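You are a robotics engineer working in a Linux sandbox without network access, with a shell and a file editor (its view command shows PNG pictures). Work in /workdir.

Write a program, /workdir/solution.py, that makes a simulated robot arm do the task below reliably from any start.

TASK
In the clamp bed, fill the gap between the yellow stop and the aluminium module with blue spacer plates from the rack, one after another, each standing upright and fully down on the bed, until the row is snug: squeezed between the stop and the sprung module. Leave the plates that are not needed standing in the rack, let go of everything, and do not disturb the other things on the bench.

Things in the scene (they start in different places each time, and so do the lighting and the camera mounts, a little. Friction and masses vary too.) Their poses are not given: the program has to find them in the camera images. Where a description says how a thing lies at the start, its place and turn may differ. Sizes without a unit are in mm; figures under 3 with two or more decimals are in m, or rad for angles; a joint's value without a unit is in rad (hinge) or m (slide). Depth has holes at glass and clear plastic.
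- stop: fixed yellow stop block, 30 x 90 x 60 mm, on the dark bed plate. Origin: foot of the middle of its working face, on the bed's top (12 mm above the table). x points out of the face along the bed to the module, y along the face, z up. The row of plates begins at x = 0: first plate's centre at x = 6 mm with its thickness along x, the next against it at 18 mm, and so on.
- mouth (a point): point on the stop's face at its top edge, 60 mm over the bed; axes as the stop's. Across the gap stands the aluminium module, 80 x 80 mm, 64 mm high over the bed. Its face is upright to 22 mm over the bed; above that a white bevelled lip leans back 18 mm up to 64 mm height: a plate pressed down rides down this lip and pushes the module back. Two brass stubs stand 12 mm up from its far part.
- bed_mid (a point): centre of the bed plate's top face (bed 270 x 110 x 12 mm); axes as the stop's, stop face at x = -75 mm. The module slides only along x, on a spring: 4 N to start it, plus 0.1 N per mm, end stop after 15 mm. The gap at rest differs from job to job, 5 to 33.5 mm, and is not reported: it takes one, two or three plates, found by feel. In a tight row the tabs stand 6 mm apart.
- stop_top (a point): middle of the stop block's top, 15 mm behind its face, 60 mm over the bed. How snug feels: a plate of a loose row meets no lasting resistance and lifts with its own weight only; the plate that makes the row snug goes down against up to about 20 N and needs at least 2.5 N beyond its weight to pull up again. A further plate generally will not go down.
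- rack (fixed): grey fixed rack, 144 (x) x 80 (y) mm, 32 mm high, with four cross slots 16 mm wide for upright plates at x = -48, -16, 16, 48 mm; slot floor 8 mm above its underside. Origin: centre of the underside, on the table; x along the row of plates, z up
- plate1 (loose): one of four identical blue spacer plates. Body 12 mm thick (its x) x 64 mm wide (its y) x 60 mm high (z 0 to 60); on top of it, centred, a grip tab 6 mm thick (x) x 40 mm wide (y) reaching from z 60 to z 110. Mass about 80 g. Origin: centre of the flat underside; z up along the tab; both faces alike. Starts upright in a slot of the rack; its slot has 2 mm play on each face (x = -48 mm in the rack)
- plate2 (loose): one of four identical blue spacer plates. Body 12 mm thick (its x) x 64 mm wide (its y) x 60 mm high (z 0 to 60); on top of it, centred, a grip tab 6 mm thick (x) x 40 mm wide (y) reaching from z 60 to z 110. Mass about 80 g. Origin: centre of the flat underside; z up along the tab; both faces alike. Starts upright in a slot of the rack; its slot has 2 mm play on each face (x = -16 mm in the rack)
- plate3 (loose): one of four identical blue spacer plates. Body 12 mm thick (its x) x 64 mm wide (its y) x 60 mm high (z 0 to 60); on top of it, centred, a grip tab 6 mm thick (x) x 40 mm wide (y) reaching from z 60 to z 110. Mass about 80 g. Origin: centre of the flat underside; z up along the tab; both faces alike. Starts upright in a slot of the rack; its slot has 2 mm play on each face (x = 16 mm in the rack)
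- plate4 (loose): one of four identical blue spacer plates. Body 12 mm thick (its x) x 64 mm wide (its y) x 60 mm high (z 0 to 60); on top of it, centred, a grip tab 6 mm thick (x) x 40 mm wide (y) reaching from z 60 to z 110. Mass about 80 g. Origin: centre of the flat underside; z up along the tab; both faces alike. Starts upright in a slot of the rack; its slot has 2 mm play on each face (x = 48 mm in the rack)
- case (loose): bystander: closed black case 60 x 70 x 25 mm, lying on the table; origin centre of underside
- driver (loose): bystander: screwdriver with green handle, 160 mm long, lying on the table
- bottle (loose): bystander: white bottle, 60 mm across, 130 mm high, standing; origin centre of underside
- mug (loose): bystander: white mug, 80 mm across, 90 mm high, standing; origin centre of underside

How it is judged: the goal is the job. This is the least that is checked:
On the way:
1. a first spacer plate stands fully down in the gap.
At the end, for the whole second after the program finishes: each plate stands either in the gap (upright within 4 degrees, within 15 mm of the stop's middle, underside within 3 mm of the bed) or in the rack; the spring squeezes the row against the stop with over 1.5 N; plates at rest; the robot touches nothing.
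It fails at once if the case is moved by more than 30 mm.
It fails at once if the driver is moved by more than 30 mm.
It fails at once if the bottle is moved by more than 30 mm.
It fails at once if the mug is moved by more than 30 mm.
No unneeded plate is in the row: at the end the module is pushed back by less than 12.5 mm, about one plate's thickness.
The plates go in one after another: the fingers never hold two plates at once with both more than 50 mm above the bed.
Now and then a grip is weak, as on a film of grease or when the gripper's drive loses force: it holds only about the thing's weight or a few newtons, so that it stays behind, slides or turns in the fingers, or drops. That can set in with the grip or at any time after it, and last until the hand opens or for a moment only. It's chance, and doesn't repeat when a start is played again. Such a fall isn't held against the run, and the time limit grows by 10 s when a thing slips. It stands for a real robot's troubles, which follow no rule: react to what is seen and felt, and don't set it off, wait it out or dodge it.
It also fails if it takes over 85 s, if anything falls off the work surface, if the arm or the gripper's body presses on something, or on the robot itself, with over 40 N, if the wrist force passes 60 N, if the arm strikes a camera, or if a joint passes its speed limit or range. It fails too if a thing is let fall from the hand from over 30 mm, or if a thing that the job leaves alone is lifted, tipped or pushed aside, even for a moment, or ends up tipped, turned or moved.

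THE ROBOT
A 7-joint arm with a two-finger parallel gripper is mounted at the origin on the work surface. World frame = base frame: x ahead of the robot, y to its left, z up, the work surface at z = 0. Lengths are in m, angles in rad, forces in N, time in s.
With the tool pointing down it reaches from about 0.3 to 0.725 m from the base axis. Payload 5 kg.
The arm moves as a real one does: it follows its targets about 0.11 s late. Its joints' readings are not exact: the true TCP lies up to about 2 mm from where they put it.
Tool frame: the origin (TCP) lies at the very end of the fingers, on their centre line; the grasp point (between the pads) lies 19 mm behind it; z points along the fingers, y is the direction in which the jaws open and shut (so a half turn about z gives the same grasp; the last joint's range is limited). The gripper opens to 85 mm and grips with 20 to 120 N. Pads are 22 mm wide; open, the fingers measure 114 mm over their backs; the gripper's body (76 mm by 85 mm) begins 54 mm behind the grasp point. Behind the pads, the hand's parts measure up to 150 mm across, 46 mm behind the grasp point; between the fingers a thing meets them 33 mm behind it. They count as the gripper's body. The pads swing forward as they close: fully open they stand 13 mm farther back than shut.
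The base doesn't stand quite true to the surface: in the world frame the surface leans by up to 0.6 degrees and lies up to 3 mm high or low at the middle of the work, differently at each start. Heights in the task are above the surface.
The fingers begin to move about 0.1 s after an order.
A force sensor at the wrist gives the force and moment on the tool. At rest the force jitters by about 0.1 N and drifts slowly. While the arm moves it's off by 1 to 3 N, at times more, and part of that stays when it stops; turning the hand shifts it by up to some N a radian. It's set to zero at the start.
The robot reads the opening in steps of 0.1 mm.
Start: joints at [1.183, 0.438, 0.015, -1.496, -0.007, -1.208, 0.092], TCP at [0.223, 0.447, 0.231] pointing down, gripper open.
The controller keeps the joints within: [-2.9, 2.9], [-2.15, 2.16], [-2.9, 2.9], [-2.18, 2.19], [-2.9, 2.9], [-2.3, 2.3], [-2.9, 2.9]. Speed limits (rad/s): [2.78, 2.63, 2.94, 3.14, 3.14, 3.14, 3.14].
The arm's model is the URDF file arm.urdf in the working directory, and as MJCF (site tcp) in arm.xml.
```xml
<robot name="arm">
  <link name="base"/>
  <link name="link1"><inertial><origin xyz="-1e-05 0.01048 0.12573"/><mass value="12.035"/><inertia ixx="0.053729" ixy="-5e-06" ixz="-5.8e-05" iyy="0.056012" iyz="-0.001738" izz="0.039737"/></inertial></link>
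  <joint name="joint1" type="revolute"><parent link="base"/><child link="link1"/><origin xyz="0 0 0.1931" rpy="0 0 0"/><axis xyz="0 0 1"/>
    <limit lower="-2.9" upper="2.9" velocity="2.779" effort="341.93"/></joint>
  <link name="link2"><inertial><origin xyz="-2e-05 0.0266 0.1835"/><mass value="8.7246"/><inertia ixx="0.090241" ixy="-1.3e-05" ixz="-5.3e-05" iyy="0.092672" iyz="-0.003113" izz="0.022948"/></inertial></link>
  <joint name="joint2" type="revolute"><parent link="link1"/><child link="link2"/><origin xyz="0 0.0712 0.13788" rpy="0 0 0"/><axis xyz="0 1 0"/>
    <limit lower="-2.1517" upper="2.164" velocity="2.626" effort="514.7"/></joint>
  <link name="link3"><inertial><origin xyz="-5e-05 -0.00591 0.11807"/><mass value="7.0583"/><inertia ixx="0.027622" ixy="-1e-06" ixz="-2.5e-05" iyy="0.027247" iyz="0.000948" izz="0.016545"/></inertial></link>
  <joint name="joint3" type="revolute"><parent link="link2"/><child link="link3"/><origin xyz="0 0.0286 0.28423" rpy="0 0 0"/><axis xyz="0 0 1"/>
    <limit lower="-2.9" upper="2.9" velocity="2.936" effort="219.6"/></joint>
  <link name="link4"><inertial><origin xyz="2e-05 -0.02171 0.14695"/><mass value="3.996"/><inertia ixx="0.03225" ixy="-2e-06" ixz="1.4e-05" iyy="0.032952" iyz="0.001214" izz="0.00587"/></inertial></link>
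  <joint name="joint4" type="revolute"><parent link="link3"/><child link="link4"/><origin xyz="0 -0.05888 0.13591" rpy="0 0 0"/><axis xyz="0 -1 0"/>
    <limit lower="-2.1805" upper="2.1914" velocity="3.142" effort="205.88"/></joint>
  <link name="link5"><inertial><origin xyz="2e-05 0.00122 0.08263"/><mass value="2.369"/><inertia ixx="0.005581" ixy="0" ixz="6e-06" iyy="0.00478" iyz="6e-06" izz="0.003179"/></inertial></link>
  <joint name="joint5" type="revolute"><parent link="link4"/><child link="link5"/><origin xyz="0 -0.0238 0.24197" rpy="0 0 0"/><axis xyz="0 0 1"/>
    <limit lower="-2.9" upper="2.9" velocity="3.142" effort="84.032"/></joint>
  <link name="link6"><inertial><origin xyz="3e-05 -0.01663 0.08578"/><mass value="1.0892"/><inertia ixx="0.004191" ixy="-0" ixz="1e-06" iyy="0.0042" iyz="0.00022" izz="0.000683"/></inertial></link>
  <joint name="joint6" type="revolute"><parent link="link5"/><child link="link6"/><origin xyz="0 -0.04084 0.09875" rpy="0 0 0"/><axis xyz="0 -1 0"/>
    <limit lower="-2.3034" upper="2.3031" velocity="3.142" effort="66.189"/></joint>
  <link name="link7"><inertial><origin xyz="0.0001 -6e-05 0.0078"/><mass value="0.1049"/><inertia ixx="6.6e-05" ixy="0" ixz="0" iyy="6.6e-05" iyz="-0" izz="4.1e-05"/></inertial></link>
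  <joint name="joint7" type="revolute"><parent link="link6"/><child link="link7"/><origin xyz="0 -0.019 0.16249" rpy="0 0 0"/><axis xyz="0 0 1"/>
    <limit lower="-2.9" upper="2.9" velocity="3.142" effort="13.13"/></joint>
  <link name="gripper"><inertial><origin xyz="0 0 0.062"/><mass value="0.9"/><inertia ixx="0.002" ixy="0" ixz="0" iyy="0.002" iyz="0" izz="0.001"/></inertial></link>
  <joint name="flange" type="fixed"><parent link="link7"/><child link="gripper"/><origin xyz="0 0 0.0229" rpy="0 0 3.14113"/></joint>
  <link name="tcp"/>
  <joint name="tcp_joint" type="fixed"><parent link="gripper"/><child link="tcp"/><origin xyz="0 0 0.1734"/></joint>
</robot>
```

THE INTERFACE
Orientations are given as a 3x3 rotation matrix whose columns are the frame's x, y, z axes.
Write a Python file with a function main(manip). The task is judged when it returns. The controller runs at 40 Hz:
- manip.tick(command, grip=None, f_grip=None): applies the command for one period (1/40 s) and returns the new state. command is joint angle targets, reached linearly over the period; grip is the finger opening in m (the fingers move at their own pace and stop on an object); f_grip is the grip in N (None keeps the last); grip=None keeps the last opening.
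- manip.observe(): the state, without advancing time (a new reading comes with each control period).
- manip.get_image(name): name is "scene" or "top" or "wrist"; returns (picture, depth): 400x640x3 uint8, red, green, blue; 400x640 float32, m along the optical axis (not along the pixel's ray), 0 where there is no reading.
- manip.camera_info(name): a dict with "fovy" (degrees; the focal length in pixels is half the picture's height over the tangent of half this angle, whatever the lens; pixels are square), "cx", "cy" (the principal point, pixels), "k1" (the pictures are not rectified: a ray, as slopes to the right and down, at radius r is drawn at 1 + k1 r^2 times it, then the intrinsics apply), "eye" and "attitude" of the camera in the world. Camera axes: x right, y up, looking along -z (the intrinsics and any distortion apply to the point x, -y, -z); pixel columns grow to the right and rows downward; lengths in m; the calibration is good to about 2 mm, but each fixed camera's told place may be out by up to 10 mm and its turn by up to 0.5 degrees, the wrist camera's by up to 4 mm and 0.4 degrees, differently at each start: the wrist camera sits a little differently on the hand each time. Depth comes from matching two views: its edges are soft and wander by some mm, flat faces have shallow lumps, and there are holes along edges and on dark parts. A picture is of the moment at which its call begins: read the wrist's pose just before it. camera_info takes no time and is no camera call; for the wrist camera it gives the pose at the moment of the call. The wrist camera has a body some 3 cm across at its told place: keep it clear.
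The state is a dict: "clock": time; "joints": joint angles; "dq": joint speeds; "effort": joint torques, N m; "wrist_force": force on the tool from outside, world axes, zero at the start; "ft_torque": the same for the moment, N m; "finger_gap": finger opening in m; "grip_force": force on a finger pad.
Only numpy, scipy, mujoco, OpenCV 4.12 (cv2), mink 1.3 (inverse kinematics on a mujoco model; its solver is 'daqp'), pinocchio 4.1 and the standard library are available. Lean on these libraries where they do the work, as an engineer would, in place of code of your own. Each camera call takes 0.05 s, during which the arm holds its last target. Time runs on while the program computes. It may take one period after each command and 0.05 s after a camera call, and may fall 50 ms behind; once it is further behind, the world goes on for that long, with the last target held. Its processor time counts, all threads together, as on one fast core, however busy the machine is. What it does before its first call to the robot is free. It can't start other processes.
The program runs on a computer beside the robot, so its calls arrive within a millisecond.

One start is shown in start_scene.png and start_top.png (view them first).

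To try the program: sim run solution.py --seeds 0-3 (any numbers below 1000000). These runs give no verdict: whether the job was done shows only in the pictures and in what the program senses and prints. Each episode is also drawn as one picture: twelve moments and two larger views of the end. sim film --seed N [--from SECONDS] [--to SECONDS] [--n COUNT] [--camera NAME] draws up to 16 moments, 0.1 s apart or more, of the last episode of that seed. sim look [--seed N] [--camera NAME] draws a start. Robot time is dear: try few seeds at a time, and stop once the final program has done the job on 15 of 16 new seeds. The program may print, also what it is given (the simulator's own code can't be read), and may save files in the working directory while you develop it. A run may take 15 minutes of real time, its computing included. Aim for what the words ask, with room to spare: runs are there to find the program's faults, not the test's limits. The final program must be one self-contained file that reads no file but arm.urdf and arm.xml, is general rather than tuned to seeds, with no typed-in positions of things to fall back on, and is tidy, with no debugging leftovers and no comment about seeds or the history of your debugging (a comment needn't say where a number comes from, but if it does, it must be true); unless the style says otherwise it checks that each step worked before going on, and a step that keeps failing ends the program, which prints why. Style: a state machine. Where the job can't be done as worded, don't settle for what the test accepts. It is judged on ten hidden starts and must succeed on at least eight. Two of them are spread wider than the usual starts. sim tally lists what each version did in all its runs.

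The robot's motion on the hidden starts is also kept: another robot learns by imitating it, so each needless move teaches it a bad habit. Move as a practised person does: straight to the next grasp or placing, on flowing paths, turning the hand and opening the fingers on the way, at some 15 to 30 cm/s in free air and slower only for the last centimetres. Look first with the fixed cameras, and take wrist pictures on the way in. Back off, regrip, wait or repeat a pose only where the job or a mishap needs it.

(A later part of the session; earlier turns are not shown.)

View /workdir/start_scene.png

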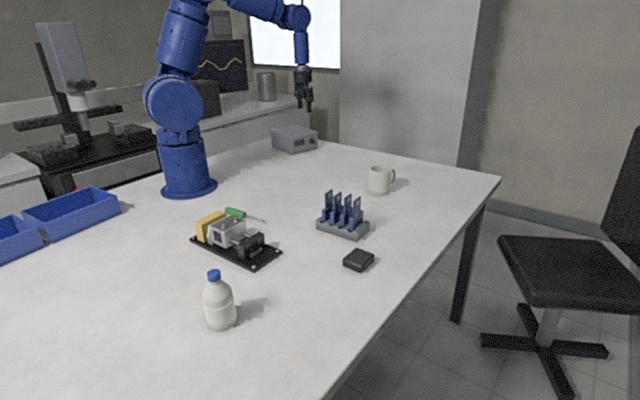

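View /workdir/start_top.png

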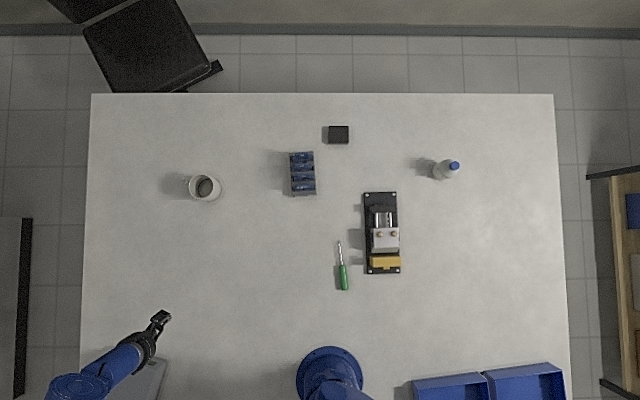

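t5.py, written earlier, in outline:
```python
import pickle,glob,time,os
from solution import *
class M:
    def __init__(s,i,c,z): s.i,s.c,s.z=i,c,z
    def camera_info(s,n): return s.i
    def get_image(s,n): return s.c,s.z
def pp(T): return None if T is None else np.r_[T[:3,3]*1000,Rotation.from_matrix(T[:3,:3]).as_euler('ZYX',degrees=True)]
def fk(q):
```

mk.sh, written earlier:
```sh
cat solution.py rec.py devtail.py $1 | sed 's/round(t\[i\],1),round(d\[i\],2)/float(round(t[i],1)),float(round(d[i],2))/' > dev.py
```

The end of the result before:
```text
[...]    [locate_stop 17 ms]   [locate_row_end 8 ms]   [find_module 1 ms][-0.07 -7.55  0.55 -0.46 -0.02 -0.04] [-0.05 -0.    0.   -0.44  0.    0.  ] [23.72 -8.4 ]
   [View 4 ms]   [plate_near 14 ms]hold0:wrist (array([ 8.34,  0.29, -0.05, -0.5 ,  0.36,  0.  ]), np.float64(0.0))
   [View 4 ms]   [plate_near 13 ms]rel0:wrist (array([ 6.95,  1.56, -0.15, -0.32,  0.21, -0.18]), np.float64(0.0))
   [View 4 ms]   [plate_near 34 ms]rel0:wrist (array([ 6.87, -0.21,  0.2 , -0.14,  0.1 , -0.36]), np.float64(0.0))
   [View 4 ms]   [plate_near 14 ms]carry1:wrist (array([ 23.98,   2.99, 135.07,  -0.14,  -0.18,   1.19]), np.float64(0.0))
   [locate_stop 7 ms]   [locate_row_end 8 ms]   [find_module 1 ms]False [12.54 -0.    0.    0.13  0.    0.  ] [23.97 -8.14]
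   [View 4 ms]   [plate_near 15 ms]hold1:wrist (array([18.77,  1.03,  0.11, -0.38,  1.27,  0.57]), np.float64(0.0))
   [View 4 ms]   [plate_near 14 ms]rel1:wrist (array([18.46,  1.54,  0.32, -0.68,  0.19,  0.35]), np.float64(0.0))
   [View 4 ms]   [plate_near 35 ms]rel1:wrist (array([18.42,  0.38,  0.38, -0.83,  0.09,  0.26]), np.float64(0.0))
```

```bash
cd /workdir; sh mk.sh; sim run dev.py --seeds 0,1,3 || sim run dev.py --seeds 0-1
```

```text
seed 0: ran (25.37 s)
  peaks (forces smoothed over 0.04 s; joint_speed as a share of its limit): {'wrist_N': 42.27, 'joint_speed': 0.28}
  printed:
      6.3 s  the gap is about 31.8 mm
      8.0 s  plate 1 went down against 2.4 N and -1.69 N m
      8.2 s  plate 1 stands -1.1 mm over the bed; the module is 0.55 mm back
     15.4 s  plate 2 went down against 1.3 N and -0.83 N m
     15.6 s  plate 2 stands -1.1 mm over the bed; the module is 0.59 mm back
     22.9 s  plate 3 went down against 6.0 N and -1.59 N m
     23.1 s  plate 3 stands -1.0 mm over the bed; the module is 4.98 mm back
     24.1 s  done: the row of 3 is snug
    stalls []
    {'fetch': 4.6, 'grip': 27.7, 'carry': 24.1, 'insert': 24.3, 'release': 45.5, 'finish': 2.9}
    data/r_5019094.pk
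seed 1: ran (9.3 s)
  peaks (forces smoothed over 0.04 s; joint_speed as a share of its limit): {'wrist_N': 45.62, 'joint_speed': 0.23}
  printed:
      5.2 s  the gap is about 6.1 mm
      6.8 s  plate 1 went down against 5.5 N and -0.92 N m
      7.0 s  plate 1 stands -0.1 mm over the bed; the module is 6.84 mm back
      8.0 s  done: the row of 1 is snug
    stalls []
    {'fetch': 4.2, 'grip': 20.3, 'carry': 16.8, 'insert': 29.5, 'release': 49.3, 'finish': 2.7}
    data/r_4894124.pk
seed 3: ran (9.3 s)
  peaks (forces smoothed over 0.04 s; joint_speed as a share of its limit): {'wrist_N': 43.93, 'joint_speed': 0.23}
  printed:
      5.2 s  the gap is about 8.3 mm
      6.9 s  plate 1 went down against 6.4 N and -1.05 N m
      7.1 s  plate 1 stands 0.0 mm over the bed; the module is 4.80 mm back
      8.0 s  done: the row of 1 is snug
    stalls []
    {'fetch': 4.1, 'grip': 8.9, 'carry': 3.9, 'insert': 32.9, 'release': 46.7, 'finish': 2.5}
    data/r_4944903.pk
seed 0 drawn, picture: /workdir/pics/film_13_0.png
seed 1 drawn, picture: /workdir/pics/film_13_1.png
seed 3 drawn, picture: /workdir/pics/film_13_3.png
3 run
```

```bash
cd /workdir; cat > a4.py <<'E'
from t5 import *
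import sys
np.set_printoptions(precision=2,suppress=True,linewidth=170,floatmode='fixed')
D=pickle.load(open(sys.argv[1],'rb')); t0,t1=float(sys.argv[2]),float(sys.argv[3]); ev=int(sys.argv[4])
S=D['stops'][0]; G=TAB_GRASP
for n,(tag,q,g,s) in enumerate(D['log']):
    if t0<s['clock']<t1 and n%ev==0:
        c=(inv(S)@fk(q)@inv(G))[:3,3]*1000; p=pp(inv(S)@fk(s['joints'])@inv(G))
        print(tag,'%.2f'%s['clock'],c,p,s['wrist_force']@S[:3,:3],'%.2f'%(s['ft_torque']@S[:3,1]),'%.1f %.0f'%(s['finger_gap']*1000,s['grip_force']))
for tag,s,_,i,c,z in D['pics'][3:]:
    if not t0<s['clock']<t1 or 'wrist' not in tag: continue
    T=fk(s['joints']); v=View(M(i,c,z),'wrist',T[:3,:3]@D['mount'])
    p=plate_near(v,T@inv(G),[r for r in D['row'] if local(r,T[:3,3])[0]>.011]); mo=find_module(v,S)
    print(tag,round(s['clock'],2),p is not None and (pp(G@inv(T)@p),pp(inv(S)@p)),mo is not None and mo*1000,'table',pp(inv(S)@seated(S,find_table(v),.012)))
E
python a4.py data/r_5019094.pk 5.7 8.5 2;python a4.py data/r_5019094.pk 2.9 4.2 2
```

```text
carry 5.72 [ 52.67 -93.64 140.58] [  66.13 -123.47  143.26    8.26   -0.16    0.23] [ 2.88 -1.65  0.67] -0.05 38.7 61
carry 5.78 [ 47.49 -80.45 140.43] [  61.00 -110.23  143.11    7.34   -0.16    0.23] [ 1.80 -2.12 -0.60] -0.04 38.7 61
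carry 5.83 [ 42.32 -67.26 140.27] [ 55.86 -97.00 142.94   6.43  -0.16   0.23] [ 2.20 -1.79 -0.25] -0.04 38.7 61
carry 5.88 [ 37.15 -54.06 140.12] [ 50.72 -83.75 142.80   5.51  -0.16   0.23] [ 2.12 -1.64  0.22] -0.04 38.7 61
carry 5.92 [ 31.98 -40.88 139.96] [ 45.61 -70.50 142.67   4.60  -0.17   0.23] [ 2.25 -0.27  1.59] -0.04 38.7 61
carry 6.03 [ 26.81 -27.90 139.64] [ 36.29 -46.06 142.08   3.48  -0.19   0.30] [0.45 1.31 0.43] -0.01 38.7 61
carry 6.08 [ 21.37 -15.90 138.34] [ 32.61 -37.83 141.53   2.79  -0.14   0.26] [ 0.60  0.41 -0.71] -0.03 38.7 61
carry 6.12 [ 20.40  -6.79 135.63] [ 29.21 -29.17 141.16   1.88  -0.15   0.27] [ 0.12 -1.20 -0.59] -0.00 38.7 61
carry 6.17 [ 13.56  -3.61 127.86] [ 25.89 -18.94 140.19   1.17  -0.25   0.40] [ 1.22 -0.59  2.23] -0.13 38.7 61
carry 6.22 [ 10.21  -0.86 120.38] [ 20.29 -11.00 136.81   0.86  -0.15   0.31] [-0.53 -3.21  0.00] 0.05 38.7 61
carry 6.28 [  8.14  -0.24 111.82] [ 16.28  -2.39 131.69   0.86  -0.24   0.56] [-0.44  0.05  0.16] -0.03 38.7 61
insert 6.38 [  7.21  -0.42 103.12] [  8.53   3.22 118.13   1.00  -0.02   0.71] [ 0.68 -0.29 -1.62] 0.03 38.7 61
insert 6.42 [ 7.00 -0.64 94.68] [  7.24   2.06 112.42   0.89   0.04   0.66] [-0.76 -1.18 -1.49] 0.02 38.7 61
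insert 6.47 [ 8.37 -1.91 86.53] [  8.14   1.28 106.45   0.72  -0.08   0.73] [ 0.19 -0.83 -0.21] -0.03 38.7 61
insert 6.53 [ 8.53 -2.30 78.41] [ 9.17  0.21 99.62  0.56 -0.18  0.70] [ 0.86 -2.63 -0.68] -0.07 38.7 61
insert 6.58 [ 8.72 -2.74 70.97] [ 9.31 -0.55 91.90  0.30 -0.15  0.57] [ 0.36 -1.85 -0.60] -0.06 38.7 61
insert 6.62 [ 8.89 -3.12 64.57] [ 8.83 -0.68 83.68  0.07 -0.05  0.37] [ 0.27 -0.90 -0.58] -0.01 38.7 61
insert 6.67 [ 8.93 -3.31 59.27] [ 8.77 -1.03 75.37 -0.07 -0.00  0.04] [ 1.45 -0.86 -0.49] -0.03 38.7 61
insert 6.72 [ 8.24 -2.66 54.67] [ 8.81 -1.67 67.43 -0.13  0.01 -0.35] [ 1.99 -0.65 -0.52] -0.06 38.7 61
insert 6.78 [ 7.24 -1.83 50.43] [ 8.35 -2.00 60.27 -0.13  0.07 -0.65] [ 0.88 -1.20 -1.71] -0.05 38.7 61
insert 6.83 [ 6.36 -1.43 46.38] [ 7.56 -2.01 54.23 -0.10  0.13 -0.83] [ 2.01 -0.55 -1.33] -0.04 38.7 61
insert 6.88 [ 5.51 -1.26 42.51] [ 6.90 -2.08 49.41 -0.08  0.14 -0.91] [ 1.42 -0.38 -0.22] -0.03 38.7 61
insert 6.92 [ 4.56 -0.96 38.92] [ 6.38 -2.12 45.58 -0.07  0.12 -0.91] [ 0.13 -0.59 -0.14] -0.04 38.7 61
insert 6.97 [ 3.36 -0.17 35.65] [ 5.91 -2.09 42.38 -0.07  0.08 -0.88] [ 1.59 -0.72 -0.27] -0.21 38.7 61
insert 7.03 [ 2.77  0.17 32.89] [ 5.69 -2.00 39.60 -0.07  0.00 -0.84] [ 2.92 -1.32 -0.46] -0.47 38.7 61
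insert 7.08 [ 2.85 -0.02 30.51] [ 5.55 -1.92 37.04 -0.06 -0.06 -0.81] [ 3.34 -0.78  0.52] -0.67 38.7 61
insert 7.12 [ 3.28 -0.46 28.27] [ 5.53 -1.90 34.63 -0.06 -0.09 -0.79] [ 3.17 -0.31  1.13] -0.74 38.7 61
insert 7.17 [ 3.71 -0.89 26.06] [ 5.60 -1.99 32.25 -0.08 -0.11 -0.79] [ 3.33 -0.35  0.64] -0.72 38.7 61
insert 7.22 [ 4.06 -1.24 23.84] [ 5.65 -2.09 29.86 -0.09 -0.11 -0.81] [ 4.04 -0.48  0.06] -0.74 38.7 61
insert 7.28 [ 4.35 -1.53 21.63] [ 5.49 -1.91 27.39 -0.06 -0.10 -0.81] [ 5.32 -1.33  0.07] -1.04 38.7 61
insert 7.33 [ 4.58 -1.77 19.41] [ 5.22 -1.38 24.88 -0.00 -0.09 -0.79] [ 7.84 -1.25  1.11] -1.54 38.7 61
insert 7.38 [ 4.77 -1.97 17.19] [ 4.94 -0.73 22.45  0.06 -0.08 -0.77] [ 7.47 -1.12  1.36] -1.54 38.7 61
insert 7.42 [ 4.92 -2.14 14.97] [ 4.75 -0.31 20.14  0.11 -0.08 -0.74] [ 8.59 -1.05  2.08] -1.98 38.7 61
insert 7.47 [ 4.96 -2.20 12.75] [ 4.93 -0.21 17.96  0.11 -0.09 -0.73] [ 8.73 -0.39  1.82] -1.86 38.7 61
insert 7.53 [ 4.95 -2.21 10.53] [ 5.11 -0.38 15.81  0.08 -0.09 -0.72] [8.30 0.15 1.61] -1.67 38.7 61
insert 7.58 [ 4.94 -2.21  8.31] [ 5.22 -0.62 13.62  0.06 -0.09 -0.73] [8.21 0.04 0.93] -1.60 38.7 61
insert 7.62 [ 4.92 -2.22  6.09] [ 5.28 -0.78 11.41  0.05 -0.08 -0.73] [ 7.90 -0.43  0.97] -1.63 38.7 61
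insert 7.67 [ 4.91 -2.23  3.87] [ 5.33 -0.83  9.21  0.04 -0.09 -0.73] [ 7.85 -0.67  1.58] -1.69 38.7 61
insert 7.72 [ 4.89 -2.23  1.68] [ 5.38 -0.85  7.01  0.02 -0.09 -0.73] [ 8.24 -0.26  1.43] -1.75 38.7 61
insert 7.78 [ 4.88 -2.24 -0.36] [ 5.45 -0.83  4.82 -0.00 -0.10 -0.72] [ 9.03 -0.26  2.24] -1.82 38.7 61
insert 7.83 [ 4.87 -2.25 -2.08] [ 5.50 -0.83  2.68 -0.00 -0.10 -0.72] [ 9.68 -0.23  2.23] -1.90 38.7 61
insert 7.88 [ 4.86 -2.25 -3.34] [ 5.55 -0.86  0.67 -0.00 -0.11 -0.72] [10.27  0.07  3.31] -2.01 38.7 61
insert 7.92 [ 4.85 -2.25 -4.14] [ 5.57 -0.92 -1.09 -0.00 -0.10 -0.72] [10.12  0.53  3.31] -2.05 38.7 61
insert 7.97 [ 4.85 -2.25 -4.62] [ 5.69 -1.22 -2.47  0.01 -0.11 -0.76] [ 9.34 -0.53  2.21] -1.86 38.7 61
insert 8.03 [ 4.85 -2.25 -4.95] [ 5.73 -1.42 -3.36  0.01 -0.11 -0.78] [ 7.81 -2.46 16.50] -1.47 38.7 63
release 8.07 [ 4.90 -2.19 -4.81] [ 5.80 -1.61 -3.52  0.03 -0.11 -0.81] [ 4.62 -3.28 29.00] -0.85 38.7 64
release 8.12 [ 4.94 -2.14 -4.69] [ 5.80 -1.60 -3.52  0.02 -0.11 -0.81] [ 4.44 -3.37 28.77] -0.83 38.7 64
release 8.18 [ 4.98 -2.09 -4.59] [ 5.24 -1.69 -3.91  0.04 -0.07 -0.82] [ 1.42 -0.36  1.30] -0.07 44.6 0
release 8.22 [ 5.01 -2.05 -4.50] [ 4.33 -1.75 -4.35  0.09  0.01 -0.85] [ 0.96 -0.55  0.97] -0.05 51.9 0
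fetch 8.32 [ 4.91 -2.15 -2.74] [ 3.35 -1.36 -4.78  0.14  0.10 -0.84] [ 1.05 -1.07  0.48] -0.03 61.9 0
fetch 8.38 [6.97 0.41 3.05] [ 3.48 -1.44 -4.82  0.07  0.11 -0.83] [ 0.94 -1.15  0.11] -0.02 61.9 0
fetch 8.43 [6.94 0.41 6.78] [ 3.82 -1.75 -4.84  0.02  0.12 -0.82] [ 0.86 -0.99  0.36] -0.03 61.9 0
fetch 8.47 [ 6.88  0.42 13.86] [ 3.75 -2.68 -4.21 -0.04  0.18 -0.89] [ 0.94 -0.96 -0.62] -0.07 61.9 0
carry:wrist 5.92 (array([ 0.68, -0.20,  2.45,  0.01, -0.02, -0.73]), array([ 46.30, -70.65, 145.12,   4.60,  -0.19,  -0.50])) [31.51 -0.76] table [ 0.00  0.00  0.00 -0.00  0.00 -0.00]
carry:wrist 6.28 (array([0.64, 0.76, 2.39, 0.17, 0.02, 0.63]), array([ 16.90,  -1.64, 134.10,   1.03,  -0.22,   1.19])) [31.80  0.33] table [ 0.00 -0.00 -0.36  0.00 -0.05 -0.01]
release:wrist 8.22 (array([ 4.08,  1.28,  3.34, -0.04,  1.24,  1.15]), array([ 8.40, -0.41, -1.03,  0.03,  1.25,  0.30])) [32.35 -0.01] table [ 0.00  0.00 -0.97 -0.00 -0.04  0.01]
fetch 2.92 [ 177.27 -412.02   68.11] [ 175.19 -399.13   88.86   31.24   -0.68   -0.40] [ 4.06 -0.14  0.91] -0.15 61.9 0
fetch 2.98 [ 176.85 -414.02   58.90] [ 178.39 -405.74   82.74   30.19   -0.45   -0.28] [ 2.19 -0.68  1.42] -0.08 61.9 0
fetch 3.02 [ 176.13 -414.85   49.73] [ 179.80 -410.77   73.65   29.33   -0.25   -0.23] [ 1.66 -2.55  2.27] -0.06 61.9 0
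fetch 3.08 [ 175.76 -414.96   41.09] [ 180.20 -413.70   63.81   28.71   -0.14   -0.19] [1.21 0.67 0.98] -0.08 61.9 0
fetch 3.12 [ 175.66 -414.63   32.74] [ 178.72 -415.01   54.01   28.32    0.05   -0.09] [ 0.87 -0.30 -0.85] -0.04 61.9 0
fetch 3.17 [ 175.67 -413.75   24.39] [ 177.19 -415.82   44.96   28.13    0.19   -0.05] [ 0.34 -0.86 -1.22] -0.01 61.9 0
fetch 3.23 [ 175.72 -412.64   16.33] [ 176.55 -416.04   36.69   28.06    0.23   -0.03] [ 0.92 -1.55  0.32] -0.02 61.9 0
fetch 3.27 [ 175.83 -411.43    8.95] [ 176.59 -416.09   28.98   28.03    0.20   -0.05] [ 1.11 -0.24  0.66] -0.01 61.9 0
fetch 3.33 [ 175.91 -410.63    2.85] [ 176.76 -416.24   21.61   28.02    0.17   -0.07] [ 2.32 -1.10 -0.62] -0.03 61.9 0
fetch 3.38 [ 175.91 -410.98   -1.56] [ 176.67 -416.37   14.65   28.00    0.18   -0.08] [ 0.49 -1.24 -0.85] -0.03 61.9 0
fetch 3.42 [ 175.95 -411.43   -4.38] [ 176.33 -416.51    8.35   27.95    0.23   -0.07] [ 0.13 -0.76  0.07] -0.04 61.9 0
fetch 3.48 [ 175.98 -411.71   -5.91] [ 175.83 -416.15    2.93   27.94    0.30   -0.01] [ 0.42 -0.10 -0.93] -0.02 61.9 0
fetch 3.52 [ 175.97 -411.71   -6.58] [ 175.37 -415.03   -1.29   27.99    0.36    0.09] [ 1.11 -0.02 -1.33] -0.03 61.9 0
fetch 3.58 [ 175.97 -411.70   -6.74] [ 175.19 -413.47   -4.10   28.07    0.38    0.21] [ 0.90 -0.50 -0.83] -0.02 61.9 0
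grip 3.62 [ 176.19 -411.69   -6.36] [ 175.35 -411.96   -5.58   28.14    0.36    0.30] [ 0.56 -0.73 -1.62] -0.04 61.9 0
grip 3.67 [ 176.41 -411.67   -5.98] [ 175.78 -410.81   -5.96   28.19    0.29    0.34] [ 0.42 -0.48 -0.35] -0.02 61.9 0
grip 3.73 [ 176.60 -411.65   -5.65] [ 176.15 -410.53   -6.02   28.25    0.27    0.32] [ 0.49 -0.39 -0.55] -0.04 56.2 0
grip 3.77 [ 176.76 -411.64   -5.37] [ 176.38 -410.69   -6.00   28.30    0.27    0.28] [ 0.82 -0.41 -0.37] -0.03 48.9 0
grip 3.83 [ 176.90 -411.63   -5.12] [ 176.51 -410.80   -5.99   28.32    0.27    0.25] [ 0.95 -0.66  0.14] -0.12 41.3 1
grip 3.88 [ 177.02 -411.62   -4.91] [ 176.63 -410.88   -5.92   28.33    0.27    0.23] [ 0.01  0.84 14.03] 0.37 38.8 60
carry 3.92 [ 177.01 -411.61   -4.49] [ 176.66 -410.87   -5.91   28.33    0.27    0.22] [-0.34  0.36 12.23] 0.35 38.8 60
carry 3.98 [ 177.03 -411.56   -0.72] [ 176.69 -410.86   -5.91   28.34    0.27    0.22] [-0.24  0.20 13.00] 0.37 38.8 60
carry 4.03 [ 179.32 -411.34    2.62] [ 176.71 -410.84   -5.90   28.35    0.27    0.21] [-0.30  0.10 11.75] 0.36 38.8 60
carry 4.08 [ 179.19 -411.22    7.80] [ 176.89 -410.69   -5.57   28.36    0.24    0.21] [ 1.23 -0.39 -1.22] -0.06 38.7 60
carry 4.12 [ 178.99 -411.05   16.39] [ 175.30 -410.64   -3.94   28.37    0.41    0.30] [ 3.50 -4.28 -3.88] -0.68 38.7 60
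carry 4.17 [ 178.75 -410.86   27.91] [ 173.53 -411.39    0.74   28.38    0.67    0.35] [ 5.27 -4.15 -4.64] -1.26 38.7 61
```

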